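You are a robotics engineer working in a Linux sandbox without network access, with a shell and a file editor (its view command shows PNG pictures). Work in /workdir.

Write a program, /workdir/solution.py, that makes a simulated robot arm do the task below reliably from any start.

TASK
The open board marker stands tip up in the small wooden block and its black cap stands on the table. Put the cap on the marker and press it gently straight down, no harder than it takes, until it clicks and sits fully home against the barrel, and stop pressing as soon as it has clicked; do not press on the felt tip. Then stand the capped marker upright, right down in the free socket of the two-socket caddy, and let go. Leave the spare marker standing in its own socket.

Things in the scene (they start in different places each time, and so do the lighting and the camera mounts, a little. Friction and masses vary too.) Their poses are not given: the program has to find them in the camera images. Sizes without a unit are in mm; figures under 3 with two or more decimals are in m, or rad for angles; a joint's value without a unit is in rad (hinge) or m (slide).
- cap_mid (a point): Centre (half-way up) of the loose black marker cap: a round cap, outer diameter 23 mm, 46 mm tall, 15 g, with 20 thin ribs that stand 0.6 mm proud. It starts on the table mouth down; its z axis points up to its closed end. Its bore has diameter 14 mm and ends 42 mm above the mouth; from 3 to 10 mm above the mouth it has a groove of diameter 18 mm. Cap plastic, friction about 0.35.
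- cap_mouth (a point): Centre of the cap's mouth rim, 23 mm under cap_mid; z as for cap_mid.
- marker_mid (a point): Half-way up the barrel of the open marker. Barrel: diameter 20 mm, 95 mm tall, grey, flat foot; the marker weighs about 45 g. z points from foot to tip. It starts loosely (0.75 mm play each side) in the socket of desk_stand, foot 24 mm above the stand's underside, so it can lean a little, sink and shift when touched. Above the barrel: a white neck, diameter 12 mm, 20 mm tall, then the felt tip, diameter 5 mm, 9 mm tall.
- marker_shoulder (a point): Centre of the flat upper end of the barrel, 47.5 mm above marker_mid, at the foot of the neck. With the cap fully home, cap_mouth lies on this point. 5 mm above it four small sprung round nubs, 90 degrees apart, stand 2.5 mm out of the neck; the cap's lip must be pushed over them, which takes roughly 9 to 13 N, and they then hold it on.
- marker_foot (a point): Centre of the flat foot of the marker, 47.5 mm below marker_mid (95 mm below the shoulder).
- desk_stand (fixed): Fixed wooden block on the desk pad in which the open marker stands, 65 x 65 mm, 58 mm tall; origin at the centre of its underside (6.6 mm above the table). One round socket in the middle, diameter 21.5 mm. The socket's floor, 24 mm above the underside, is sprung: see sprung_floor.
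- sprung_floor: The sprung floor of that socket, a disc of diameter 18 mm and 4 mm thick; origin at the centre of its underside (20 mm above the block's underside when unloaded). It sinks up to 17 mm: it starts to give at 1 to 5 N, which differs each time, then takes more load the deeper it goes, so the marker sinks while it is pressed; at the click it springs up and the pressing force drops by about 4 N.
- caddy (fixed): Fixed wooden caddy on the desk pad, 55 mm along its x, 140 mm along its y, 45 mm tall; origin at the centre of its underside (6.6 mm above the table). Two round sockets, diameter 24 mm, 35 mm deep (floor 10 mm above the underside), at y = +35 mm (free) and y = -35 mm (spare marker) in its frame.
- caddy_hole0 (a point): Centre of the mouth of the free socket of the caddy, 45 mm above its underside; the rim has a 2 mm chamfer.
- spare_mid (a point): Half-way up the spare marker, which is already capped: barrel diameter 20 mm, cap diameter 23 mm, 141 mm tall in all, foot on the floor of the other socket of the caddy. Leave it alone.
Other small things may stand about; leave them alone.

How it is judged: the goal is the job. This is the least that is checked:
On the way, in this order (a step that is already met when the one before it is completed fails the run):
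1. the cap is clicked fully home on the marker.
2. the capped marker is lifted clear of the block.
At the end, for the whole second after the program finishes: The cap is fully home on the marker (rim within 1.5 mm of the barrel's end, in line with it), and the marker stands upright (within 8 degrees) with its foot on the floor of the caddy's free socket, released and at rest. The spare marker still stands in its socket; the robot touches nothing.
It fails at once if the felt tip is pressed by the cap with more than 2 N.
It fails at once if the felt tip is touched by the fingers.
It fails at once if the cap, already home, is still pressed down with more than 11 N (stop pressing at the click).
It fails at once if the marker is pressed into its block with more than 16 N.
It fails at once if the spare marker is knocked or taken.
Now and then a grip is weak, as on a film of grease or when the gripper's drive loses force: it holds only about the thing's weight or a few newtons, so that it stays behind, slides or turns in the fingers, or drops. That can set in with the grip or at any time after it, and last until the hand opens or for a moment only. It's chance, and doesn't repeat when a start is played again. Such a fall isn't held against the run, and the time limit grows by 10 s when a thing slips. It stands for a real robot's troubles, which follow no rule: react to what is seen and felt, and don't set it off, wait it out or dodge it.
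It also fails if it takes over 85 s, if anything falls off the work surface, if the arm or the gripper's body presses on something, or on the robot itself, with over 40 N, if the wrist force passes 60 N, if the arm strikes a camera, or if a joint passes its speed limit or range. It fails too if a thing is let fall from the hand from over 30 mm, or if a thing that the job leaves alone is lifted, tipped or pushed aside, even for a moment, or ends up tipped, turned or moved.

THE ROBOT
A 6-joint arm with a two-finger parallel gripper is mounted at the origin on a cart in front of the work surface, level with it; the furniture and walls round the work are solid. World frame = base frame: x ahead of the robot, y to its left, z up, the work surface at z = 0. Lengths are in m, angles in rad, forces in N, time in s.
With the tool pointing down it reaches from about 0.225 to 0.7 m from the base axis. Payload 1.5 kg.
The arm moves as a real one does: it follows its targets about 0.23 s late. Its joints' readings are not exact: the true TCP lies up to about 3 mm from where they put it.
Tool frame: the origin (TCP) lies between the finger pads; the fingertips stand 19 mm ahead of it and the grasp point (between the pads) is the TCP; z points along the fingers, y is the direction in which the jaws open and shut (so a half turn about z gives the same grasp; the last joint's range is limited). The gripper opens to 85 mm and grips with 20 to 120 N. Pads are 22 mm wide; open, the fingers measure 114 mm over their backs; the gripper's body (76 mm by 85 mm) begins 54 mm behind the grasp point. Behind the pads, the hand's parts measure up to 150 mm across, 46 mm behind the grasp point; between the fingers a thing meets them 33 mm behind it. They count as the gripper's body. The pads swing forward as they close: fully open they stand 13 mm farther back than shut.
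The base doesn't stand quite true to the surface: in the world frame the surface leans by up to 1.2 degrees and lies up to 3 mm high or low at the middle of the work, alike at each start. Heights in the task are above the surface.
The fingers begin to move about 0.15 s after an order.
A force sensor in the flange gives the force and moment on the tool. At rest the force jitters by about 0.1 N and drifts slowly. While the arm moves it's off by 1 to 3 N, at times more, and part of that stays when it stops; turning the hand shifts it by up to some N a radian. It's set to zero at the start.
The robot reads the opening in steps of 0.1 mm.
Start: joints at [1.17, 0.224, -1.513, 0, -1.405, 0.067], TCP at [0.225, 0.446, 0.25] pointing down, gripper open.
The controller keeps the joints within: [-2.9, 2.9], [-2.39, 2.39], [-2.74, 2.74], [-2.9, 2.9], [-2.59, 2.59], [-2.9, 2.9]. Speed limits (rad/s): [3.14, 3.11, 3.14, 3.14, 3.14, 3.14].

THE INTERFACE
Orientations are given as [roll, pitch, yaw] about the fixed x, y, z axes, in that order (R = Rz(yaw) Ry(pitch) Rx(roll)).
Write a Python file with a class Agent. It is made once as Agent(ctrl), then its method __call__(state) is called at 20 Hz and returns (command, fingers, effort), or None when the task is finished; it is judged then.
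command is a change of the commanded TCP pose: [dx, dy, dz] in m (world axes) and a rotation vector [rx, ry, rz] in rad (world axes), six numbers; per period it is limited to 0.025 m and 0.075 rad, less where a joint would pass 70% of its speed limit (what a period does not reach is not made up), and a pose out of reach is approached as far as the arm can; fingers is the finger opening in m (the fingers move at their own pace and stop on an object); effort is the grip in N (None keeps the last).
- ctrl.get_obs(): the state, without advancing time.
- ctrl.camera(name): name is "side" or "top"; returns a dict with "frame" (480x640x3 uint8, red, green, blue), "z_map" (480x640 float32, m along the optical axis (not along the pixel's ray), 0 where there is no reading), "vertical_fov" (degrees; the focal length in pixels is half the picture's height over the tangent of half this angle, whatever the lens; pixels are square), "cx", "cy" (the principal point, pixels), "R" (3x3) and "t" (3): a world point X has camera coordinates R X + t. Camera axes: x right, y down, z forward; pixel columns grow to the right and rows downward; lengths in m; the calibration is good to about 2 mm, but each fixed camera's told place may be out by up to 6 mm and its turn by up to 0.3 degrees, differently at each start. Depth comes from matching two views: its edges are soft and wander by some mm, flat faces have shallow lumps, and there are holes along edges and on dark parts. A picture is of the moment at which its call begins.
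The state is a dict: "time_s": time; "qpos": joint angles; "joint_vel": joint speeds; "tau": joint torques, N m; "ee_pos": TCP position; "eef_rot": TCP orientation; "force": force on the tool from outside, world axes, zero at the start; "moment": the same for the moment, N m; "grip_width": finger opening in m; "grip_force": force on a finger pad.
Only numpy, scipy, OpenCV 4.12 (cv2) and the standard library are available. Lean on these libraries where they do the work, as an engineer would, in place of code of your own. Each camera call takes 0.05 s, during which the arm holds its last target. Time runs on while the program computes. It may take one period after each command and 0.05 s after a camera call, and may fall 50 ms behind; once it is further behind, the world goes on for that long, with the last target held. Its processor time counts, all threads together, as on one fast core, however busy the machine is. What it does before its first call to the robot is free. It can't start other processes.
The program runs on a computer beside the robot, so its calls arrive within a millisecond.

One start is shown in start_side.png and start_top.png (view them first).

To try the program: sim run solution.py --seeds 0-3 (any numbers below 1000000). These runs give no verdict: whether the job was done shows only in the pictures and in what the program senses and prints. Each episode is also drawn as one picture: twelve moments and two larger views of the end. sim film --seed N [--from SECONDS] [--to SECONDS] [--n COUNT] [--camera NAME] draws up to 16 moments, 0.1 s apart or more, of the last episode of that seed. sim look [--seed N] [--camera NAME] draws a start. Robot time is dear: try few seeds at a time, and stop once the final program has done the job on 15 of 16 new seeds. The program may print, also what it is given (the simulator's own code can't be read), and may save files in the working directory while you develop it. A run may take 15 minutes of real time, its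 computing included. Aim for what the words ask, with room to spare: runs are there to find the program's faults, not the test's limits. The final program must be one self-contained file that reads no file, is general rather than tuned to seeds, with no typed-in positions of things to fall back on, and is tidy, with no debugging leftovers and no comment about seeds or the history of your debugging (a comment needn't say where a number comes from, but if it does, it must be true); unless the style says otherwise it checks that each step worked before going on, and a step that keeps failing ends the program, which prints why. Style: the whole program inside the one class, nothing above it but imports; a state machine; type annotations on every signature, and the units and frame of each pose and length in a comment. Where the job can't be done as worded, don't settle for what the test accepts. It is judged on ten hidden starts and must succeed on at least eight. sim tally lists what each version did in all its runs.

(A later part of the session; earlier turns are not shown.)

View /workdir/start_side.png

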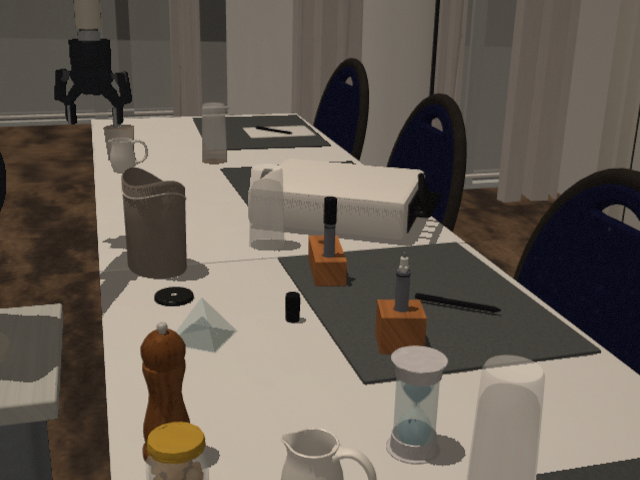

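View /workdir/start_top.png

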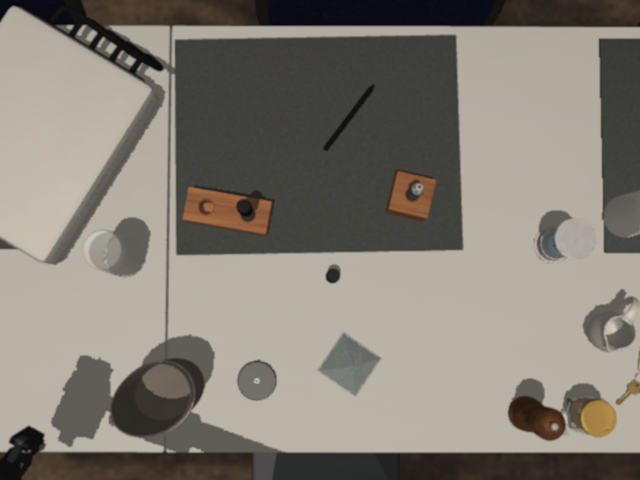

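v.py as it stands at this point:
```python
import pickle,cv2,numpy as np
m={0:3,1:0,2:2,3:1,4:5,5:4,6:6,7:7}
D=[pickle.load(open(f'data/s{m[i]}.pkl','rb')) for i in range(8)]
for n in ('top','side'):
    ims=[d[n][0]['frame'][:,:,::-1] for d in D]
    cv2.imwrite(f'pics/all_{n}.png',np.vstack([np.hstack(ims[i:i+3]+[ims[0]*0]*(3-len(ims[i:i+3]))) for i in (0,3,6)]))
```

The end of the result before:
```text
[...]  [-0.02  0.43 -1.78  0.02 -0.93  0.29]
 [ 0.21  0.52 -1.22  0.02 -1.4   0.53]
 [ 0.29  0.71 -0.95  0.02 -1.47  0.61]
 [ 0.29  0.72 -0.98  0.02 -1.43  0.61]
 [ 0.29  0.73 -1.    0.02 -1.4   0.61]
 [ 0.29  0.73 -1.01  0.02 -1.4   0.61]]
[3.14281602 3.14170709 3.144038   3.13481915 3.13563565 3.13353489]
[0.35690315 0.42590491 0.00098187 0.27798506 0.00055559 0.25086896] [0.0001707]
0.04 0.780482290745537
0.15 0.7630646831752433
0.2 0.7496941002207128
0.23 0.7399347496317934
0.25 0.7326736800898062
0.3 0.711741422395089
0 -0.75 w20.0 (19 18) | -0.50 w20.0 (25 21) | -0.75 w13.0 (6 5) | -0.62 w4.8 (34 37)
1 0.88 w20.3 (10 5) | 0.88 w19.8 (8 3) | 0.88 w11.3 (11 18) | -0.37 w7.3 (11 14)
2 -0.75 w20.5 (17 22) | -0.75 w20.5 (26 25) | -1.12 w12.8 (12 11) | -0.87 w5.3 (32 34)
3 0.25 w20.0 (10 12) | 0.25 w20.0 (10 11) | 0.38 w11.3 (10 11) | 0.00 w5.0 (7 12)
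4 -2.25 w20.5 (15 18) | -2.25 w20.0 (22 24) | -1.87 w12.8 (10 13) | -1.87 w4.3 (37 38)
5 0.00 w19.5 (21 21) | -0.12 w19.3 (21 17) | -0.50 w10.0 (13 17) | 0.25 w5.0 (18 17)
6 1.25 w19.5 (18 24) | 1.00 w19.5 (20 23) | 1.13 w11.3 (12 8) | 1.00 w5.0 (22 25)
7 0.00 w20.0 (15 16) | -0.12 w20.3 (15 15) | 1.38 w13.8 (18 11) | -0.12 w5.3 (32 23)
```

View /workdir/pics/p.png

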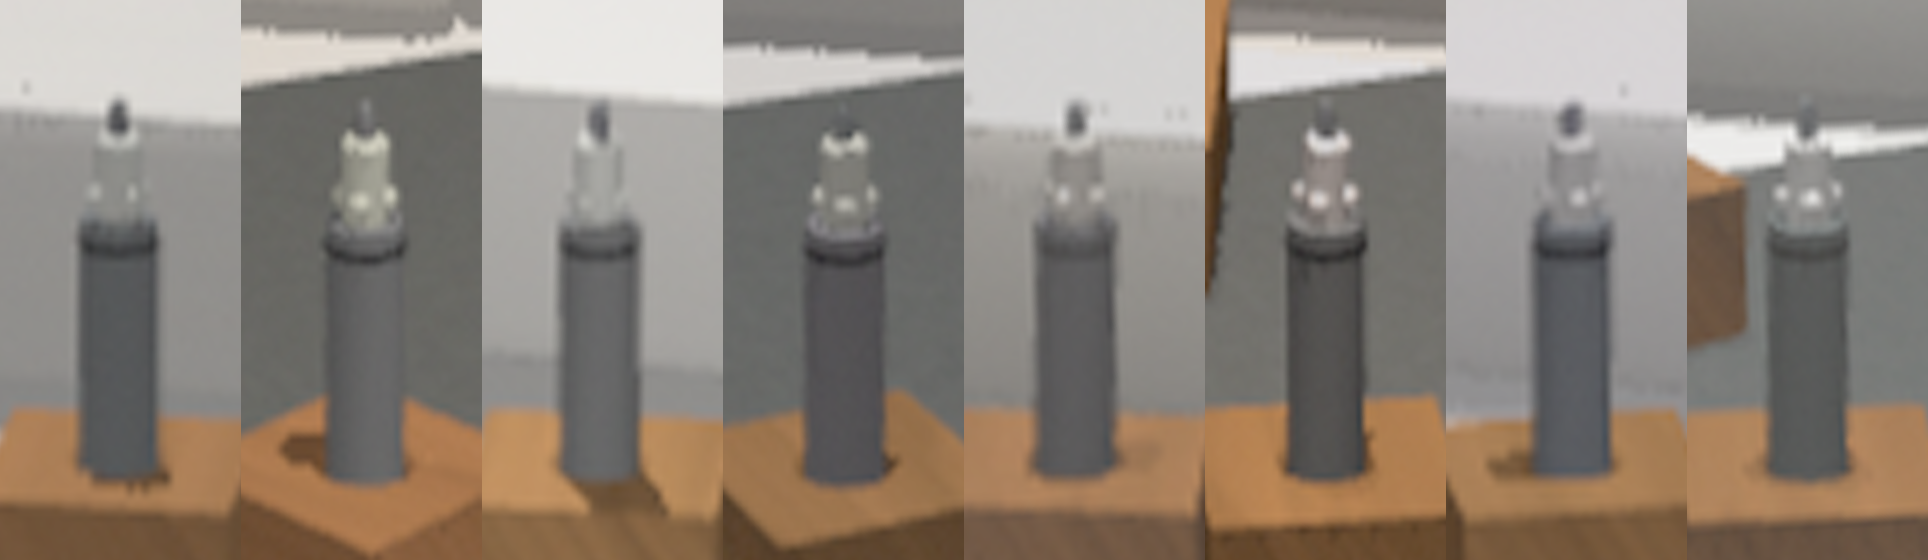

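```bash
cd /workdir; cat > solution.py <<'E'
from collections import Counter, deque
from collections.abc import Generator
from types import SimpleNamespace
from typing import Any

import cv2
import numpy as np
from scipy import ndimage
from scipy.spatial.transform import Rotation


class Agent:
    """Caps the board marker and stands it in the caddy.

    A state machine: each state is a generator that yields one command per period and returns
    the name of the next state.

    Lengths are in m, angles in rad, forces in N, times in s. Two frames are used:
      world: the arm's base frame, for commands and readings only;
      table: the top camera's world, levelled so that the table is z = 0. Every pose is in this
             frame unless its comment says otherwise.
    The jaws shut along the side camera's line of sight. They centre the cap in the one direction
    that this camera judges badly, and the camera measures the other two.
    """

    Steps = Generator[np.ndarray, None, Any]  # yields TCP pose changes (m, rad; world axes)
    Camera = SimpleNamespace                  # f, centre (px); R, t (m; table -> camera); pictures

    PERIOD = 0.05                   # s
    UP = np.array([0.0, 0.0, 1.0])  # table frame
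    STILL = np.zeros(6)             # no change of pose (m, rad)
    PIXEL = 0.00025                 # m, grid of the rectified pictures
    MAX_VISITS = 6                  # of any one state

    # Sizes of the things and the hand, m.
    CAP_RADIUS, CAP_LENGTH = 0.0115, 0.046
    BARREL_RADIUS, BARREL_LENGTH = 0.010, 0.095
    BLOCK_SIZE, CADDY_SIZE, SOCKET_OFFSET = (0.065, 0.065), (0.055, 0.140), 0.035
    FLOOR_TRAVEL = 0.017
    PAD_HALF_WIDTH, FINGER_THICKNESS, FINGERTIP = 0.011, 0.007, 0.019
    GRIP_HEIGHT = 0.042             # TCP above the cap's mouth
    OPEN, WIDE_OPEN = 0.045, 0.060  # finger openings

    # Heights, m, table frame.
    DESK_PAD = 0.0066
    BLOCK_TOP = DESK_PAD + 0.058
    SHOULDER = DESK_PAD + 0.024 + BARREL_LENGTH
    NUB_TOP = SHOULDER + 0.0075     # where the cap's mouth rests before it is pressed
    NECK_TOP = SHOULDER + 0.020
    TIP_TOP = NECK_TOP + 0.009
    CADDY_TOP = DESK_PAD + 0.045
    CADDY_FLOOR = DESK_PAD + 0.010
    CARRY_HEIGHT = TIP_TOP + 0.030  # of the cap's mouth
    TRAVEL_HEIGHT = 0.235           # of the empty hand's TCP

    # Forces, N.
    GRIP, LIGHT_GRIP = 40.0, 20.0
    CLICK_DROP, PRESS_LIMIT = 2.5, 14.3

    # Shifts of the aim between tries, m: along the line of sight; (across, along) it.
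    NECK_SEARCH = (0.0014, -0.0028, 0.0041, -0.0054)
    SOCKET_SEARCH = ((0.0, 0.004), (0.0, -0.008), (0.004, 0.004), (-0.008, 0.0))

    def __init__(self, ctrl: Any) -> None:
        self.ctrl = ctrl
        self.obs: dict[str, Any] = ctrl.get_obs()
        self.target = np.array(self.obs["ee_pos"], float)  # commanded TCP, m, world frame
        self.attitude = Rotation.from_euler("xyz", self.obs["eef_rot"])  # commanded, world frame
        self.axes, self.origin = np.eye(3), np.zeros(3)    # the table frame in the world frame, m
        self.cameras: dict[str, Agent.Camera] = {}
        self.opening, self.effort = 0.0, self.LIGHT_GRIP   # m, N
        self.holding = False
        self.zero = 0.0                                    # N, upward reading with no contact

        # Points on the table under the axes of the things, m, table frame.
        self.cap, self.marker, self.socket, self.spare = np.zeros((4, 3))
        self.sight, self.across = np.zeros((2, 3))         # level unit vectors, table frame
        self.hold = -self.GRIP_HEIGHT * self.UP            # TCP -> cap's mouth, m, table axes
        self.centred_at: np.ndarray | None = None          # TCP that centred the cap, m, table
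        self.misses: Counter[str] = Counter()

        self.visits: Counter[str] = Counter()
        self.state = ""
        self._enter("survey")

    # ---------------------------------------------------------------- state machine

    def __call__(self, state: dict[str, Any]) -> tuple[np.ndarray, float, float] | None:
        self.obs = state
        try:
            if self.holding and state["grip_width"] < self.CAP_RADIUS:
                self._say("the cap has slipped out of the fingers")
                self.holding = False
                self._enter("look")
            while self.state != "done":
                try:
                    command = next(self.steps)  # m and rad, world axes
                except StopIteration as finished:
                    self._enter(finished.value)
                else:
                    self.target += command[:3]
                    self.attitude = Rotation.from_rotvec(command[3:]) * self.attitude
                    return command, self.opening, self.effort
        except RuntimeError as reason:
            self._say(f"giving up: {reason}")
        return None

    def _enter(self, state: str) -> None:
        self.visits[state] += 1
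        if self.visits[state] > self.MAX_VISITS:
            raise RuntimeError(f"the step '{state}' keeps having to be repeated")
        self.state = state
        if state != "done":
            self.steps: Agent.Steps = getattr(self, f"_state_{state}")()

    def _say(self, message: str) -> None:
        print(f"{self.obs['time_s']:5.1f} s, {self.state}: {message}")

    def _state_survey(self) -> Steps:
        """Level both cameras on the table, find the things and make the two views agree."""
        top_axes, top_origin = self._level("top")      # m, world frame
        side_axes, side_origin = self._level("side")   # m, world frame
        top, side = self.cameras["top"], self.cameras["side"]
        block = self._find_box(top, self.BLOCK_SIZE, self.BLOCK_TOP)
        caddy = self._find_box(top, self.CADDY_SIZE, self.CADDY_TOP)
        cap = self._find_cap(top)
        if block is None or caddy is None or cap is None:
            self._say("cannot see all of the block, the caddy and the cap")
            yield from self._wait(0.3)
            return "survey"
        self.cap, self.marker = cap, block[0]
        ends = [caddy[0] + way * self.SOCKET_OFFSET * caddy[1] for way in (1, -1)]  # m
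        self.socket, self.spare = sorted(
            ends, key=lambda end: self._count_above(top, end, self.CADDY_TOP + 0.03))
        self.sight, self.across = self._sight_axes(self.marker)

        seen = self._see_dark_end(side, self.cap, self.CAP_RADIUS, self.CAP_RADIUS, (0.022, 0.012))
        if seen is None:
            self._say("the side camera cannot see the cap")
            yield from self._wait(0.3)
            return "survey"
        ray = seen - self._eye(side)                                 # m
        shift = seen + ray * (self.cap[2] - seen[2]) / ray[2] - self.cap  # m, top -> side view
        side.t += side.R @ shift
        self.axes = Rotation.from_matrix([top_axes, side_axes]).mean().as_matrix()
        self.origin = (top_origin + side_origin + side_axes @ shift) / 2
        return "calibrate"

    def _state_calibrate(self) -> Steps:
        """Show the shut fingers to the side camera, to tie the arm's readings to the table."""
        yaw = np.arctan2(self.across[1], self.across[0])  # rad, table frame
        down = Rotation.from_matrix(self.axes) * Rotation.from_euler("xyz", [np.pi, 0.0, yaw])
        yield from self._move(self._at(self.cap, self.TRAVEL_HEIGHT), 0.35, down)
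        yield from self._go(self.cap + (self.CAP_LENGTH + self.FINGERTIP + 0.025) * self.UP, 0.25)
        expected = self._tcp() - self.FINGERTIP * self.UP  # fingertips, m
        seen = self._see_dark_end(self._shoot("side"), expected, self.PAD_HALF_WIDTH,
                                  self.FINGER_THICKNESS, (0.016, 0.012))
        if seen is None:
            self._say("the side camera cannot see the fingertips")
            return "calibrate"
        self.origin += self.axes @ (expected - seen)
        return "centre"

    def _state_centre(self) -> Steps:
        """Nip the cap and let go: it then marks the middle of the jaws for the top camera."""
        yield from self._open(self.WIDE_OPEN)
        yield from self._go(self.cap + self.GRIP_HEIGHT * self.UP, 0.1)
        nipped = yield from self._close(self.LIGHT_GRIP)
        self.centred_at = self._tcp()
        yield from self._open(self.OPEN)
        if not nipped:
            self._say("the jaws did not close on the cap")
            return "centre"
        return "look"

    def _state_look(self) -> Steps:
        """Clear the top camera's view and decide from it what is left to do."""
        yield from self._move(self._at(self._tcp(), self.TRAVEL_HEIGHT), 0.2)
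        middle = (self.marker + self.socket) / 2  # m
        park = 0.34 * middle / np.linalg.norm(middle)  # m
        yield from self._go(self._at(park, self.TRAVEL_HEIGHT), 0.35, tolerance=0.01)
        top = self._shoot("top", 4)
        if self._count_above(top, self.spare, self.CADDY_TOP + 0.03) < 20:
            raise RuntimeError("the spare marker is not in its socket")
        if self._count_above(top, self.socket, self.CADDY_TOP + 0.03) >= 20:
            if self._top_of(top, self.socket) - self._top_of(top, self.spare) > 0.008:
                raise RuntimeError("the marker is stuck part of the way down the caddy's socket")
            self._say("the capped marker stands in the caddy")
            return "done"
        if self._count_above(top, self.marker, self.BLOCK_TOP + 0.03) < 20:
            raise RuntimeError("the marker has fallen over")
        if self._count_above(top, self.marker, self.TIP_TOP + 0.008) >= 20:
            return "regrip"
        cap = self._find_cap(top)
        if cap is None:
            raise RuntimeError("the cap is not standing anywhere in reach")
        self.cap = cap
        if self.centred_at is not None:
            self.origin += self.axes @ self.sight * (self.sight @ (self.centred_at - cap))
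            self.centred_at = None
        return "pick"

    def _state_pick(self) -> Steps:
        """Take the standing cap by its upper half and lift it."""
        self.opening = self.OPEN
        self.hold = -self.GRIP_HEIGHT * self.UP
        yield from self._move(self._at(self.cap, self.TRAVEL_HEIGHT), 0.35)
        yield from self._move(self.cap - self.hold + 0.035 * self.UP, 0.3)
        yield from self._go(self.cap - self.hold, 0.08)
        if not (yield from self._close(self.GRIP)):
            self._say("no firm grip on the cap")
            yield from self._open(self.OPEN)
            return "look"
        self.holding = True
        yield from self._move(self._at(self.cap, self.CARRY_HEIGHT) - self.hold, 0.25)
        return "align"

    def _state_align(self) -> Steps:
        """Bring the cap's mouth just above the felt tip, in line with the barrel."""
        yield from self._go(self._at(self.marker, self.CARRY_HEIGHT) - self.hold, 0.3)
        yield from self._line_up(self.TIP_TOP + 0.006)
        yield from self._line_up(self.TIP_TOP + 0.006)
        return "sleeve"

    def _state_sleeve(self) -> Steps:
        """Lower the cap over the neck; if its rim lands on the neck instead, shift the aim."""
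        yield from self._tare()
        if not (yield from self._lower(self.NUB_TOP + 0.002, 0.010, 3.0)):
            return "press"
        self._say("the cap's rim has landed on the neck")
        yield from self._go(self._at(self.marker, self.NECK_TOP + 0.004) - self.hold, 0.03)
        if self.misses["neck"] == len(self.NECK_SEARCH):
            raise RuntimeError("the cap will not go over the neck")
        self.hold = self.hold + self.NECK_SEARCH[self.misses["neck"]] * self.sight
        self.misses["neck"] += 1
        yield from self._line_up(self.NECK_TOP + 0.004)
        return "sleeve"

    def _state_press(self) -> Steps:
        """Press slowly until the force drops at the click, then ease off at once."""
        deepest = self.NUB_TOP - self.FLOOR_TRAVEL - 0.002  # m, of the cap's mouth
        recent: deque[float] = deque([0.0] * 3, maxlen=6)   # N
        clicked = False
        while not clicked and self._mouth()[2] > deepest:
            load = float(np.mean(list(recent)[-3:]))  # N
            if load > self.PRESS_LIMIT:
                break
            yield self._rise(-self.PERIOD * (0.006 if load < 6.0 else 0.003))
            recent.append(self._load())
            clicked = max(recent) > 6.0 and max(recent) - recent[-1] > self.CLICK_DROP
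        yield self._rise(-0.0 + 0.004)
        yield from self._wait(0.4)
        if clicked:
            self._say(f"click at {max(recent):.1f} N")
            return "lift"
        self._say(f"no click at {max(recent):.1f} N")
        yield from self._go(self._at(self.marker, self.NUB_TOP) - self.hold, 0.03)
        return "regrip"

    def _state_regrip(self) -> Steps:
        """Take a fresh grip on the cap where it sits on the marker, and see whether it is home."""
        yield from self._open(self.OPEN)
        self.hold = self._at(self.hold, -self.GRIP_HEIGHT)
        above = self._at(self.marker, self.NUB_TOP + 0.012) - self.hold  # m
        if np.linalg.norm((self._tcp() - above)[:2]) > 0.01:
            yield from self._move(self._at(above, self.TRAVEL_HEIGHT), 0.35)
        yield from self._go(above, 0.1)
        mouth = self._see_dark_end(self._shoot("side"), self._at(self.marker, self.SHOULDER + 0.008),
                                   self.CAP_RADIUS, self.CAP_RADIUS, (0.008, 0.018))
        if mouth is None:
            self._say("cannot see the cap on the marker")
            return "look"
        yield from self._go(self._at(self.marker, mouth[2]) - self.hold, 0.05)
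        yield from self._tare()
        if not (yield from self._close(self.GRIP)):
            self._say("no firm grip on the cap")
            return "regrip"
        self.holding = True
        return "press" if abs(mouth[2] - self.NUB_TOP) < 0.003 else "lift"

    def _state_lift(self) -> Steps:
        """Lift straight up; the marker comes along only if the cap has clicked on."""
        clear = self.BLOCK_TOP + self.BARREL_LENGTH + 0.003  # m, of the cap's mouth
        yield from self._move(self._at(self.marker, clear) - self.hold, 0.05)
        yield from self._go(self._at(self.marker, self.CARRY_HEIGHT) - self.hold, 0.08)
        side = self._shoot("side", 3)
        self.hold = self._see_mouth(side) - self._tcp()
        if self._barrel_hangs(side):
            return "carry"
        self._say("the marker stayed behind, so the cap was not home")
        return "align"

    def _state_carry(self) -> Steps:
        """Carry the marker to the free socket, round the spare if that stands in the way."""
        route = [self.socket]  # m
        to_socket = self.socket - self.spare  # m
        if to_socket @ (self.marker - self.socket) < 0:
            aside = np.cross(to_socket, self.UP)  # m
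            route.insert(0, self.spare - aside * np.sign(aside @ self.spare))
        for point in route:
            yield from self._move(self._at(point, self.CARRY_HEIGHT) - self.hold, 0.25)
        yield from self._settle()
        return "insert"

    def _state_insert(self) -> Steps:
        """Lower the marker to the socket's floor, creeping wherever its foot may touch."""
        self.hold = self._at(self.hold, (self._see_mouth(self._shoot("side")) - self._tcp())[2])
        rim = self.CADDY_TOP + self.BARREL_LENGTH      # m, cap's mouth with the foot at the rim
        floor = self.CADDY_FLOOR + self.BARREL_LENGTH  # m, the same with the foot on the floor
        yield from self._go(self._at(self.socket, rim + 0.004) - self.hold, 0.06)
        yield from self._tare()
        for height, speed in ((rim - 0.004, 0.003), (floor + 0.005, 0.015), (floor - 0.005, 0.002)):
            if (yield from self._lower(height, speed, 2.0)):
                break
        if self._mouth()[2] < floor + 0.005:
            return "release"
        self._say("the marker's foot has caught on the caddy")
        yield from self._go(self._at(self.socket, rim + 0.015) - self.hold, 0.04)
        if self.misses["socket"] == len(self.SOCKET_SEARCH):
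            raise RuntimeError("the marker will not go into the socket")
        across, along = self.SOCKET_SEARCH[self.misses["socket"]]  # m
        self.hold = self.hold + across * self.across + along * self.sight
        self.misses["socket"] += 1
        return "insert"

    def _state_release(self) -> Steps:
        """Let go and rise clear of the cap."""
        yield from self._open(self.OPEN)
        yield from self._move(self._tcp() + 0.035 * self.UP, 0.06)
        return "look"

    # ---------------------------------------------------------------- arm and hand

    def _at(self, point: np.ndarray, height: float) -> np.ndarray:
        """The point with its z replaced by height (m, table frame)."""
        return np.array([point[0], point[1], height])

    def _tcp(self) -> np.ndarray:
        """The measured TCP (m, table frame)."""
        return (self.obs["ee_pos"] - self.origin) @ self.axes

    def _mouth(self) -> np.ndarray:
        """The held cap's mouth (m, table frame)."""
        return self._tcp() + self.hold

    def _load(self) -> float:
        """The upward contact force on the hand (N)."""
        return float(self.axes[:, 2] @ self.obs["force"]) - self.zero

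    def _rise(self, distance: float) -> np.ndarray:
        """The command (world axes) that moves the hand distance (m) up from the table."""
        return np.r_[distance * self.axes[:, 2], 0.0, 0.0, 0.0]

    def _wait(self, duration: float) -> Steps:
        for _ in range(round(duration / self.PERIOD)):
            yield self.STILL

    def _mean_load(self) -> Steps:
        """Stand still briefly and return the mean upward force (N)."""
        loads = []
        for _ in range(4):
            yield self.STILL
            loads.append(self._load())
        return float(np.mean(loads))

    def _tare(self) -> Steps:
        offset = yield from self._mean_load()
        self.zero += offset

    def _move(self, goal: np.ndarray, speed: float, attitude: Rotation | None = None) -> Steps:
        """Ease the target to goal (m, table frame) and attitude (world frame), at up to speed (m/s)."""
        span = self.origin + self.axes @ goal - self.target  # m, world axes
        turn = np.zeros(3) if attitude is None else (attitude * self.attitude.inv()).as_rotvec()
        duration = 1.5 * max(np.linalg.norm(span) / speed, np.linalg.norm(turn) / 1.2)  # s
        phase = np.linspace(0.0, 1.0, int(duration / self.PERIOD) + 4)
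        for share in np.diff(phase ** 2 * (3 - 2 * phase)):
            yield share * np.r_[span, turn]

    def _settle(self, tolerance: float = 0.001) -> Steps:
        """Wait until the arm has stopped within tolerance (m) of its target."""
        for _ in range(25):
            before = np.array(self.obs["ee_pos"])  # m, world frame
            yield self.STILL
            error = np.linalg.norm(self.obs["ee_pos"] - self.target)  # m
            if error < tolerance and np.linalg.norm(self.obs["ee_pos"] - before) < tolerance / 8:
                return
        if error > tolerance + 0.005:
            raise RuntimeError(f"the arm stopped {error * 1000:.0f} mm short of its target")

    def _go(self, goal: np.ndarray, speed: float, tolerance: float = 0.001) -> Steps:
        """Move to goal (m, table frame) at up to speed (m/s) and stop within tolerance (m)."""
        yield from self._move(goal, speed)
        yield from self._settle(tolerance)

    def _lower(self, height: float, speed: float, limit: float) -> Steps:
        """Lower the cap's mouth to height (m, table frame) at speed (m/s).

        Returns True if it was stopped by a force above limit (N) that lasts at rest.
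        """
        while self._mouth()[2] > height + 0.25 * speed:  # the arm runs on for about 0.25 s
            yield self._rise(-speed * self.PERIOD)
            if self._load() > limit:
                yield self._rise(self.axes[:, 2] @ (self.obs["ee_pos"] - self.target))
                yield from self._wait(0.2)
                if (yield from self._mean_load()) > 0.75 * limit:
                    return True
        return False

    def _open(self, width: float) -> Steps:
        """Open the fingers to width (m)."""
        self.holding, self.opening = False, width
        for _ in range(40):
            yield self.STILL
            if self.obs["grip_width"] > width - 0.002:
                return
        raise RuntimeError("the fingers do not open")

    def _close(self, effort: float) -> Steps:
        """Shut the fingers with effort (N); returns whether they hold something cap-sized."""
        self.opening, self.effort = 0.0, effort
        yield from self._wait(0.75)
        return (abs(self.obs["grip_width"] - 2 * self.CAP_RADIUS) < 0.003
                and self.obs["grip_force"] > effort / 2)

    def _line_up(self, height: float) -> Steps:
        """Sight the held cap against the barrel, then put its mouth on the axis at height (m)."""
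        side = self._shoot("side", 3)
        _, across = self._sight_axes(self.marker)
        barrel = self._patch(side, side.grey, self._at(self.marker, self.SHOULDER - 0.025),
                             across, self.UP, (0.018, 0.017))
        side.t += side.R @ across * self._middle(barrel, self.BARREL_RADIUS)
        self.hold = self._see_mouth(side) - self._tcp()
        yield from self._go(self._at(self.marker, height) - self.hold, 0.05)

    # ---------------------------------------------------------------- cameras

    def _shoot(self, name: str, count: int = 2) -> Camera:
        """Refresh the camera's pictures with the mean of count exposures."""
        shots = [self.ctrl.camera(name) for _ in range(count)]
        if name not in self.cameras:
            first = shots[0]
            self.cameras[name] = SimpleNamespace(
                f=len(first["frame"]) / 2 / np.tan(np.radians(first["vertical_fov"]) / 2),
                centre=np.array([first["cx"], first["cy"]]),
                R=np.array(first["R"], float), t=np.array(first["t"], float))
        camera = self.cameras[name]
        camera.colour = sum(shot["frame"].astype(np.float32) for shot in shots) / count
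        camera.grey = cv2.cvtColor(camera.colour, cv2.COLOR_RGB2GRAY)
        readings = sum((shot["z_map"] > 0).astype(np.float32) for shot in shots)
        camera.depth = sum(shot["z_map"] for shot in shots) / np.maximum(readings, 1)  # m
        if name == "top":
            camera.points = self._cloud(camera)
        return camera

    def _cloud(self, camera: Camera) -> np.ndarray:
        """The point seen by each pixel (m, frame of camera.R and .t); NaN where there is no depth."""
        rows, columns = np.indices(camera.depth.shape)
        rays = np.dstack([(np.dstack([columns, rows]) - camera.centre) / camera.f, np.ones(rows.shape)])
        depth = np.where(camera.depth > 0, camera.depth, np.nan)
        return (rays * depth[..., None] - camera.t) @ camera.R

    def _in_reach(self, points: np.ndarray) -> np.ndarray:
        """Which of the points (m, world or table frame) the hand can stand over."""
        radius = np.hypot(points[..., 0], points[..., 1])  # m
        return (radius > 0.225) & (radius < 0.78)

    def _level(self, name: str) -> tuple[np.ndarray, np.ndarray]:
        """Refer the camera to the table's plane; returns its axes and origin (m, world frame)."""
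        self.cameras.pop(name, None)
        camera = self._shoot(name, 4)
        points, grey = self._cloud(camera)[::3, ::3], camera.grey[::3, ::3]  # m, world frame
        low = self._in_reach(points) & (np.abs(points[..., 2]) < 0.025)
        if low.sum() < 500:
            raise RuntimeError(f"the {name} camera does not see the table")
        camera.white = float(np.percentile(grey[low], 80))
        points = points[low & (grey > 0.7 * camera.white)]
        for _ in range(4):
            design = np.c_[points[:, :2], np.ones(len(points))]
            plane = np.linalg.lstsq(design, points[:, 2], rcond=None)[0]  # slopes, height (m)
            error = points[:, 2] - design @ plane  # m
            points = points[np.abs(error) < 2.5 * error.std()]
        axes = Rotation.align_vectors([-plane[0], -plane[1], 1.0], self.UP)[0].as_matrix()
        origin = plane[2] * self.UP
        camera.R, camera.t = camera.R @ axes, camera.t + camera.R @ origin
        camera.points = self._cloud(camera)
        return axes, origin

    def _eye(self, camera: Camera) -> np.ndarray:
        """The camera's place (m, table frame)."""
        return -camera.t @ camera.R

    def _sight_axes(self, point: np.ndarray) -> tuple[np.ndarray, np.ndarray]:
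        """Level unit vectors along and across the side camera's ray to point (m, table frame)."""
        along = self._at(point - self._eye(self.cameras["side"]), 0.0)
        along /= np.linalg.norm(along)
        return along, np.cross(along, self.UP)

    def _patch(self, camera: Camera, image: np.ndarray, centre: np.ndarray, right: np.ndarray,
               up: np.ndarray, half_size: tuple[float, float]) -> np.ndarray:
        """Resample image on a plane through centre (m, table frame), out to half_size (m).

        Columns advance along the unit vector right, rows along up, both in steps of PIXEL.
        """
        columns, rows = (self.PIXEL * np.arange(-n, n + 1) for n in map(self._cells, half_size))
        grid = centre + columns[None, :, None] * right + rows[:, None, None] * up  # m
        seen = grid @ camera.R.T + camera.t  # m, camera frame
        pixels = (seen[..., :2] / seen[..., 2:] * camera.f + camera.centre).astype(np.float32)
        return cv2.remap(image, pixels, None, cv2.INTER_CUBIC)

    def _cells(self, length: float) -> int:
        """A length (m) in steps of the rectified grid."""
        return round(length / self.PIXEL)

    def _peak(self, values: np.ndarray, near: int, reach: float) -> float:
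        """The fractional index of the highest value within reach (m) of the index near."""
        first = max(near - self._cells(reach), 1)
        best = first + int(np.argmax(values[first:min(near + self._cells(reach), len(values) - 2) + 1]))
        before, top, after = values[best - 1:best + 2]
        bend = before - 2 * top + after
        return best + (float(np.clip((before - after) / (2 * bend), -1, 1)) if bend < 0 else 0.0)

    def _middle(self, patch: np.ndarray, half_width: float) -> float:
        """How far (m) right of the patch's centre lies the middle of a stripe of half_width (m)."""
        edges = np.abs(ndimage.gaussian_filter1d(patch, 3, axis=1, order=1)).mean(axis=0)
        width = 2 * self._cells(half_width)
        left = int(np.argmax(edges[:-width] * edges[width:]))
        sides = [self._peak(edges, near, 0.0015) for near in (left, left + width)]
        return (np.mean(sides) - len(edges) // 2) * self.PIXEL

    def _blobs(self, mask: np.ndarray, least: int) -> list[np.ndarray]:
        """The masks of the connected regions that have at least so many pixels."""
        count, labels, stats, _ = cv2.connectedComponentsWithStats(mask.astype(np.uint8))
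        return [labels == k for k in range(1, count) if stats[k, cv2.CC_STAT_AREA] >= least]

    def _footprint(self, camera: Camera, blob: np.ndarray,
                   height: float) -> tuple[np.ndarray, np.ndarray, np.ndarray]:
        """Centre, (width, length) and long axis of the blob's outline at height (m, table frame)."""
        pixels = np.argwhere(blob)[:, ::-1]
        rays = np.c_[(pixels - camera.centre) / camera.f, np.ones(len(pixels))] @ camera.R
        eye = self._eye(camera)
        points = eye + rays * (height - eye[2]) / rays[:, 2:]  # m
        centre, size, angle = cv2.minAreaRect(points[:, :2].astype(np.float32))
        angle = np.radians(angle + (90 if size[1] > size[0] else 0))  # rad
        return np.array([*centre, height]), np.sort(size), np.array([np.cos(angle), np.sin(angle), 0.0])

    def _find_box(self, top: Camera, size: tuple[float, float],
                  height: float) -> tuple[np.ndarray, np.ndarray] | None:
        """The wooden box whose top has this size and height (m): its place and long axis (table frame)."""
        red, blue = top.colour[..., 0].copy(), top.colour[..., 2]
        wood = (red > 1.4 * blue) & (red > blue + 20) & (np.abs(top.points[..., 2] - height) < 0.015)
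        for blob in self._blobs(wood, 400):
            centre, found, long_axis = self._footprint(top, blob, height)
            if not self._in_reach(centre) or np.abs(found - size).max() > 0.012:
                continue
            short_axis = np.cross(long_axis, self.UP)
            for right, up, (width, length) in ((short_axis, long_axis, size),
                                               (long_axis, short_axis, size[::-1])):
                patch = self._patch(top, red, centre, right, up, (width / 2 + 0.008, 0.4 * length))
                centre = centre + right * self._middle(patch, width / 2)
            return self._at(centre, 0.0), long_axis
        return None

    def _find_cap(self, top: Camera) -> np.ndarray | None:
        """The mouth of the standing cap (m, table frame)."""
        height = top.points[..., 2]  # m
        dark = top.grey < 0.6 * top.white
        for blob in self._blobs((height > 0.025) | (dark & np.isnan(height)), 80):
            heights = height[blob & ~np.isnan(height)]  # m
            if not len(heights) or blob.sum() > 400 or dark[blob].mean() < 0.6:
                continue
            base = np.percentile(heights, 70) - self.CAP_LENGTH  # m
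            centre, size, _ = self._footprint(top, blob, self.CAP_LENGTH / 2)
            if not self._in_reach(centre) or abs(base) > 0.012 or np.abs(size - 0.024).max() > 0.009:
                continue
            for _ in range(3):
                shifts = []  # m
                for angle in np.linspace(0, np.pi, 6, endpoint=False):
                    right = np.array([np.cos(angle), np.sin(angle), 0.0])
                    patch = self._patch(top, top.grey, centre, right, np.cross(self.UP, right),
                                        (self.CAP_RADIUS + 0.005, 0.003))
                    shifts.append(right * self._middle(patch, self.CAP_RADIUS))
                centre = centre + 2 * np.mean(shifts, axis=0)
            around = ndimage.binary_dilation(blob, iterations=12) & (height < 0.015)
            on_pad = np.median(height[around]) > self.DESK_PAD / 2 and dark[around].mean() > 0.5
            return self._at(centre, self.DESK_PAD if on_pad else 0.0)
        return None

    def _heights_over(self, top: Camera, place: np.ndarray) -> np.ndarray:
        """The heights (m) seen over place (m, table frame), within a cap's width of it."""
        near = np.linalg.norm(top.points[..., :2] - place[:2], axis=2) < self.CAP_RADIUS + 0.004
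        return top.points[near, 2]

    def _count_above(self, top: Camera, place: np.ndarray, height: float) -> int:
        """How many pixels see something above height over place (m, table frame)."""
        return int(np.sum(self._heights_over(top, place) > height))

    def _top_of(self, top: Camera, place: np.ndarray) -> float:
        """The height (m) of the top of what stands at place (m, table frame)."""
        return float(np.percentile(self._heights_over(top, place), 85))

    def _see_dark_end(self, side: Camera, guess: np.ndarray, half_width: float, half_depth: float,
                      reach: tuple[float, float]) -> np.ndarray | None:
        """The centre of the lower end of an upright dark bar (m, table frame).

        It is sought within reach (m; across, up) of guess, at guess's distance from the camera.
        half_width and half_depth (m) are the bar's, across and along the line of sight.
        """
        along, across = self._sight_axes(guess)
        ray = guess - self._eye(side)  # m
        sag = -half_depth * ray[2] / (ray @ along)  # m, by which the end's near edge looks lower
        half, tall, band = self._cells(half_width), self._cells(0.012), self._cells(0.003)
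        patch = self._patch(side, side.grey, guess - sag * self.UP, across, self.UP,
                            (reach[0] + half_width + 0.004, reach[1] + 0.013))
        # Dark inside the bar, lighter beside and below it; the end's edge is at the middle row.
        template = np.zeros((2 * tall + 1, 2 * (half + band) + 1), np.float32)
        template[tall:, :band] = template[tall:, -band:] = 0.25 / ((tall + 1) * band)
        below = template[tall - band:tall, band + half // 2:-band - half // 2]
        below[:] = 0.5 / below.size
        inside = template[tall:, band:-band]
        inside[:] = -1.0 / inside.size
        scores = cv2.matchTemplate(np.log(np.maximum(patch, 0) + 10), template, cv2.TM_CCORR)
        _, contrast, _, (column, row) = cv2.minMaxLoc(scores)
        if contrast < 0.2:
            return None
        row, column = row + tall, column + half + band
        stripe = patch[row + band:row + tall, column - half - band:column + half + band + 1]
        column += self._cells(offset := self._middle(stripe, half_width))
        column_exact = column + offset / self.PIXEL - self._cells(offset)
        profile = patch[:, column - half // 3:column + half // 3 + 1].mean(axis=1)
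        row = self._peak(-ndimage.gaussian_filter1d(profile, 3, order=1), row, 0.002)
        return guess + self.PIXEL * ((column_exact - patch.shape[1] // 2) * across
                                     + (row - patch.shape[0] // 2) * self.UP)

    def _see_mouth(self, side: Camera) -> np.ndarray:
        """The held cap's mouth as the side camera sees it (m, table frame)."""
        guess = self._at(self._mouth(), self._tcp()[2] - self.GRIP_HEIGHT - 0.005)  # m
        mouth = self._see_dark_end(side, guess, self.CAP_RADIUS, self.CAP_RADIUS, (0.010, 0.020))
        if mouth is None:
            raise RuntimeError("the side camera cannot see the cap in the fingers")
        return mouth

    def _barrel_hangs(self, side: Camera) -> bool:
        """Whether the side camera's depth finds the barrel just under the held cap."""
        spot = self._mouth() - 0.015 * self.UP  # m
        depth = self._patch(side, side.depth, spot, self.across, self.UP, (0.004, 0.006))  # m
        return bool(np.mean(np.abs(depth - (side.R @ spot + side.t)[2]) < 0.04) > 0.4)
E
cat > dev_tail.py <<'E'


import pickle as _pk, os as _os
_Base=Agent
class Agent(_Base):
    def __init__(s,ctrl):
        s.log=[]; s.n=0; s.id=None; s.obs={'time_s':0}; s.shots=[]
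        super().__init__(ctrl)
    def _enter(s,state):
        print('%5.1f'%s.obs['time_s'],'>',state, 'hold',np.round(np.array([s.hold@s.across,s.hold@s.sight,s.hold[2]])*1e3,2),'mouth z %.1f'%(s._mouth()[2]*1e3),'load %.1f'%s._load(), 'w %.1f gf %.1f'%(s.obs['grip_width']*1e3,s.obs['grip_force']))
        super()._enter(state)
    def _shoot(s,name,count=2):
        c=super()._shoot(name,count)
        if s.id is None: s.id='%04d'%(int(abs(c.t[0])*1e6)%10000); print('ID',s.id); _os.makedirs(f'/workdir/data/{s.id}',exist_ok=True)
        _pk.dump(dict(name=name,state=s.state,t=s.obs['time_s'],colour=np.round(c.colour).astype(np.uint8),depth=(c.depth*1e4).astype(np.uint16),R=c.R,tt=c.t.copy(),f=c.f,centre=c.centre,tcp=s._tcp(),hold=s.hold.copy()),open(f'/workdir/data/{s.id}/{s.n:02d}.pkl','wb')); s.n+=1
        return c
    def _see_dark_end(s,side,guess,*a):
        r=super()._see_dark_end(side,guess,*a)
        print('        dark end',None if r is None else np.round(np.array([(r-guess)@s.across,(r-guess)[2],r[2]])*1e3,2)); return r
    def __call__(s,st):
        r=super().__call__(st)
        s.log.append((st['time_s'],s.state,s._mouth()*1e3,(st['ee_pos']-s.target)*1e3,s._load(),np.array(st['force']),st['grip_width']*1e3,st['grip_force'],np.array(st['moment'])))
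        if r is None or len(s.log)%40==0: _pk.dump(s.log,open(f'/workdir/data/{s.id}/log.pkl','wb'))
        return r
E
cat > off.py <<'E'
import pickle,numpy as np,time
from solution import Agent
np.set_printoptions(precision=2,suppress=True,linewidth=200)
m={0:3,1:0,2:2,3:1,4:5,5:4,6:6,7:7}
for i in range(8):
    d=pickle.load(open(f'data/s{m[i]}.pkl','rb'))
    class C:
        k=0
        def get_obs(s): return d['st']
        def camera(s,n): s.k+=1; return d[n][s.k%3]
    a=Agent(C()); t=time.time(); a(d['st']); T=a.cameras['top']
    print(i,a.state,'%.2f'%(time.time()-t),a.cap*1e3,a.marker*1e3,a.socket*1e3,a.origin*1e3,[a._count_above(T,p,h) for p,h in((a.spare,.08),(a.socket,.08),(a.marker,.095),(a.marker,.1626))],a._top_of(T,a.spare))
E
python3 off.py
```

```text
0 calibrate 0.20 [490.33 -38.23   0.  ] [641.98 166.19   0.  ] [645.29 -41.37   0.  ] [-1.79  2.87 -1.37] [275, 0, 153, 0] 0.15521257174110728
1 calibrate 0.18 [476.12 -53.82   0.  ] [ 614.67 -102.69    0.  ] [629.42 248.89   0.  ] [ 4.46 -1.61 -5.99] [221, 0, 168, 0] 0.15390283834173968
2 calibrate 0.16 [499.06 -14.87   0.  ] [621.12 169.02   0.  ] [652.74 -54.6    0.  ] [-1.61  2.65 -1.87] [229, 0, 138, 0] 0.1540117136465855
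3 calibrate 0.17 [492.82  51.48   0.  ] [ 605.77 -114.54    0.  ] [614.02 192.31   0.  ] [ 2.18  5.   -3.25] [204, 0, 151, 0] 0.15568653518781472
4 calibrate 0.17 [500.3  -65.26   0.  ] [651.53 181.99   0.  ] [638.95 -78.11   0.  ] [ 1.41 -3.47 -3.36] [260, 0, 153, 0] 0.15620250256151316
5 calibrate 0.16 [484.55  53.27   0.  ] [ 602.38 -113.35    0.  ] [661.73 231.41   0.  ] [-1.39 -0.64 -4.94] [234, 0, 145, 0] 0.15591634274206934
6 calibrate 0.20 [470.94  91.22   0.  ] [632.37 168.04   0.  ] [664.3  -63.23   0.  ] [ 2.74  6.12 -1.83] [258, 0, 151, 0] 0.15326281272005884
7 calibrate 0.16 [502.58  39.92   0.  ] [620.94 -78.45   0.  ] [630.73 238.08   0.  ] [-2.8   4.03 -5.56] [228, 0, 153, 0] 0.15586875803255051
```

```bash
cd /workdir; cat solution.py dev_tail.py > dev.py; time sim run dev.py --seeds 1-4
```

```text
seed 1: ran (47.2 s, 0.05 s of it while the program computed)
  peaks (forces smoothed over 0.04 s; joint_speed as a share of its limit): {'wrist_N': 9.24, 'joint_speed': 0.35}
  printed:
      0.0 > survey hold [  0.   0. -42.] mouth z 207.7 load 0.0 w 85.4 gf 0.0
    ID 1519
            dark end [ 9.34 -0.6  -0.6 ]
      0.0 > calibrate hold [  0.   0. -42.] mouth z 204.3 load 0.0 w 85.4 gf 0.0
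            dark end [-3.14 -2.14 69.67]
      4.7 > centre hold [  0.   0. -42.] mouth z 46.7 load -0.4 w 0.0 gf 0.0
      7.7 s, centre: the jaws did not close on the cap
      7.7 > centre hold [  0.   0. -42.] mouth z 0.6 load 0.2 w 43.5 gf 0.0
      9.2 > look hold [  0.   0. -42.] mouth z 0.6 load 0.4 w 44.9 gf 0.0
     11.9 > pick hold [  0.   0. -42.] mouth z 194.6 load 0.1 w 45.0 gf 0.0
     17.1 > align hold [  0.   0. -42.] mouth z 164.6 load -0.6 w 21.0 gf 40.1
            dark end [  0.52   4.51 184.92]
            dark end [ -0.37   4.38 161.36]
     20.4 > sleeve hold [  0.15  -0.   -42.62] mouth z 161.0 load -0.7 w 21.0 gf 40.1
     23.2 > press hold [  0.15  -0.   -42.62] mouth z 137.4 load 0.8 w 21.0 gf 40.1
     27.1 s, press: click at 9.9 N
     27.1 > lift hold [  0.15  -0.   -42.62] mouth z 120.5 load 6.3 w 21.0 gf 40.8
            dark end [  0.38   4.4  184.84]
     29.4 > carry hold [ 5.20e-01 -1.00e-02 -4.26e+01] mouth z 184.8 load -0.6 w 21.0 gf 40.1
     32.8 > insert hold [ 5.20e-01 -1.00e-02 -4.26e+01] mouth z 185.5 load 0.4 w 21.0 gf 40.1
            dark end [-1.8000e-01  5.3000e+00  1.8643e+02]
     41.9 > release hold [ 5.20e-01 -1.00e-02 -4.17e+01] mouth z 112.7 load 3.0 w 21.0 gf 40.3
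     43.2 > look hold [ 5.20e-01 -1.00e-02 -4.17e+01] mouth z 143.1 load 0.2 w 45.0 gf 0.0
     45.7 s, look: the capped marker stands in the caddy
     45.7 > done hold [ 5.20e-01 -1.00e-02 -4.17e+01] mouth z 194.8 load 0.4 w 45.0 gf 0.0
seed 2: ran (44.88 s, 0.12 s of it while the program computed)
  peaks (forces smoothed over 0.04 s; joint_speed as a share of its limit): {'wrist_N': 9.32, 'joint_speed': 0.34}
  printed:
      0.0 > survey hold [  0.   0. -42.] mouth z 207.7 load 0.0 w 85.4 gf 0.0
    ID 3357
            dark end [-4.34  2.22  2.22]
      0.0 > calibrate hold [  0.   0. -42.] mouth z 198.3 load 0.0 w 85.4 gf 0.0
            dark end [-0.69  3.55 75.35]
      4.6 > centre hold [  0.   0. -42.] mouth z 52.3 load 1.2 w 0.0 gf 0.0
      7.7 > look hold [  0.   0. -42.] mouth z 0.5 load -0.4 w 44.9 gf 0.0
     10.5 > pick hold [  0.   0. -42.] mouth z 194.3 load -0.4 w 45.0 gf 0.0
     15.7 > align hold [  0.   0. -42.] mouth z 164.7 load 0.2 w 21.3 gf 39.1
            dark end [8.000e-02 5.420e+00 1.858e+02]
            dark end [1.1000e-01 5.6200e+00 1.6169e+02]
     19.3 > sleeve hold [  0.19   0.   -41.38] mouth z 161.4 load -0.2 w 21.3 gf 39.1
     22.1 > press hold [  0.19   0.   -41.38] mouth z 137.4 load -0.1 w 21.3 gf 39.1
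     25.9 s, press: click at 9.5 N
     25.9 > lift hold [  0.19   0.   -41.38] mouth z 121.8 load 6.6 w 21.3 gf 39.7
            dark end [ -0.43   4.74 184.01]
     28.1 > carry hold [ -0.24  -0.   -42.26] mouth z 184.0 load -1.0 w 21.3 gf 39.2
     30.3 > insert hold [ -0.24  -0.   -42.26] mouth z 185.2 load -0.3 w 21.3 gf 39.2
            dark end [  0.88   4.58 185.05]
     39.7 > release hold [ -0.24  -0.   -42.42] mouth z 111.7 load 3.0 w 21.3 gf 39.5
     41.1 > look hold [ -0.24  -0.   -42.42] mouth z 142.1 load 0.8 w 45.0 gf 0.0
     43.4 s, look: the capped marker stands in the caddy
     43.4 > done hold [ -0.24  -0.   -42.42] mouth z 194.2 load 0.8 w 45.0 gf 0.0
seed 3: ran (44.23 s, 0.08 s of it while the program computed)
  peaks (forces smoothed over 0.04 s; joint_speed as a share of its limit): {'wrist_N': 9.65, 'joint_speed': 0.33}
  printed:
      0.0 > survey hold [  0.   0. -42.] mouth z 207.7 load 0.0 w 85.4 gf 0.0
    ID 2863
            dark end [1.89 4.92 4.92]
      0.0 > calibrate hold [  0.   0. -42.] mouth z 203.6 load 0.0 w 85.4 gf 0.0
            dark end [-0.68 -1.25 70.42]
      4.5 > centre hold [  0.   0. -42.] mouth z 47.4 load -0.1 w 0.0 gf 0.0
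      7.5 > look hold [  0.   0. -42.] mouth z 0.6 load -0.2 w 43.1 gf 0.0
     10.2 > pick hold [  0.   0. -42.] mouth z 194.4 load -0.9 w 45.0 gf 0.0
     15.3 > align hold [  0.   0. -42.] mouth z 164.7 load -1.4 w 21.6 gf 39.1
            dark end [ -0.46   5.38 185.7 ]
            dark end [ -0.     5.11 161.25]
     18.8 > sleeve hold [ -0.46   0.   -41.89] mouth z 161.0 load -0.9 w 21.6 gf 39.1
     21.6 > press hold [ -0.46   0.   -41.89] mouth z 137.3 load 0.1 w 21.6 gf 39.1
     24.2 s, press: click at 8.0 N
     24.2 > lift hold [ -0.46   0.   -41.89] mouth z 125.6 load 4.8 w 21.6 gf 39.7
            dark end [6.0000e-02 5.5600e+00 1.8548e+02]
     26.8 > carry hold [ -0.4    0.   -41.44] mouth z 185.5 load -1.2 w 21.6 gf 39.3
     30.1 > insert hold [ -0.4    0.   -41.44] mouth z 185.4 load -0.0 w 21.6 gf 39.3
            dark end [7.0000e-02 3.9900e+00 1.8385e+02]
     39.1 > release hold [ -0.4    0.   -43.01] mouth z 112.3 load 3.2 w 21.6 gf 39.6
     40.4 > look hold [ -0.4    0.   -43.01] mouth z 142.7 load -0.0 w 45.0 gf 0.0
     42.7 s, look: the capped marker stands in the caddy
     42.7 > done hold [ -0.4    0.   -43.01] mouth z 193.6 load 0.8 w 45.0 gf 0.0
seed 4: ran (45.0 s, 0.05 s of it while the program computed)
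  peaks (forces smoothed over 0.04 s; joint_speed as a share of its limit): {'wrist_N': 9.18, 'joint_speed': 0.33}
  printed:
      0.0 > survey hold [  0.   0. -42.] mouth z 207.7 load 0.0 w 85.4 gf 0.0
    ID 5550
            dark end [ 4.53 -3.18 -3.18]
      0.0 > calibrate hold [  0.   0. -42.] mouth z 201.9 load 0.0 w 85.4 gf 0.0
            dark end [-6.73 -2.75 69.06]
      4.8 > centre hold [  0.   0. -42.] mouth z 46.1 load 0.2 w 0.0 gf 0.0
      7.8 > look hold [  0.   0. -42.] mouth z 0.5 load 0.5 w 44.9 gf 0.0
     10.7 > pick hold [  0.   0. -42.] mouth z 194.3 load -0.4 w 45.0 gf 0.0
     15.9 > align hold [  0.   0. -42.] mouth z 165.1 load 0.3 w 21.0 gf 40.4
            dark end [  2.39   4.78 185.27]
            dark end [ -0.31   4.76 161.29]
     19.6 > sleeve hold [  2.08  -0.   -42.24] mouth z 161.2 load -0.1 w 21.0 gf 40.4
     22.4 > press hold [  2.08  -0.   -42.24] mouth z 137.4 load 0.7 w 21.0 gf 40.4
     25.9 s, press: click at 9.2 N
     25.9 > lift hold [  2.08  -0.   -42.24] mouth z 124.2 load 5.9 w 21.0 gf 41.0
            dark end [  0.35   4.46 184.74]
     28.1 > carry hold [ 2.430e+00 -1.000e-02 -4.254e+01] mouth z 184.7 load -0.9 w 21.0 gf 40.3
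     30.6 > insert hold [ 2.430e+00 -1.000e-02 -4.254e+01] mouth z 185.2 load -1.2 w 21.0 gf 40.3
            dark end [  0.     4.19 184.9 ]
     39.9 > release hold [ 2.430e+00 -1.000e-02 -4.281e+01] mouth z 111.9 load 3.4 w 21.0 gf 40.7
     41.2 > look hold [ 2.430e+00 -1.000e-02 -4.281e+01] mouth z 142.3 load 0.1 w 45.0 gf 0.0
     43.5 s, look: the capped marker stands in the caddy
     43.5 > done hold [ 2.430e+00 -1.000e-02 -4.281e+01] mouth z 193.7 load 0.5 w 45.0 gf 0.0
seed 1 drawn, picture: /workdir/pics/film_14_1.png
seed 2 drawn, picture: /workdir/pics/film_14_2.png
seed 3 drawn, picture: /workdir/pics/film_14_3.png
seed 4 drawn, picture: /workdir/pics/film_14_4.png
4 run

real	1m20.079s
user	0m0.026s
sys	0m0.008s
```

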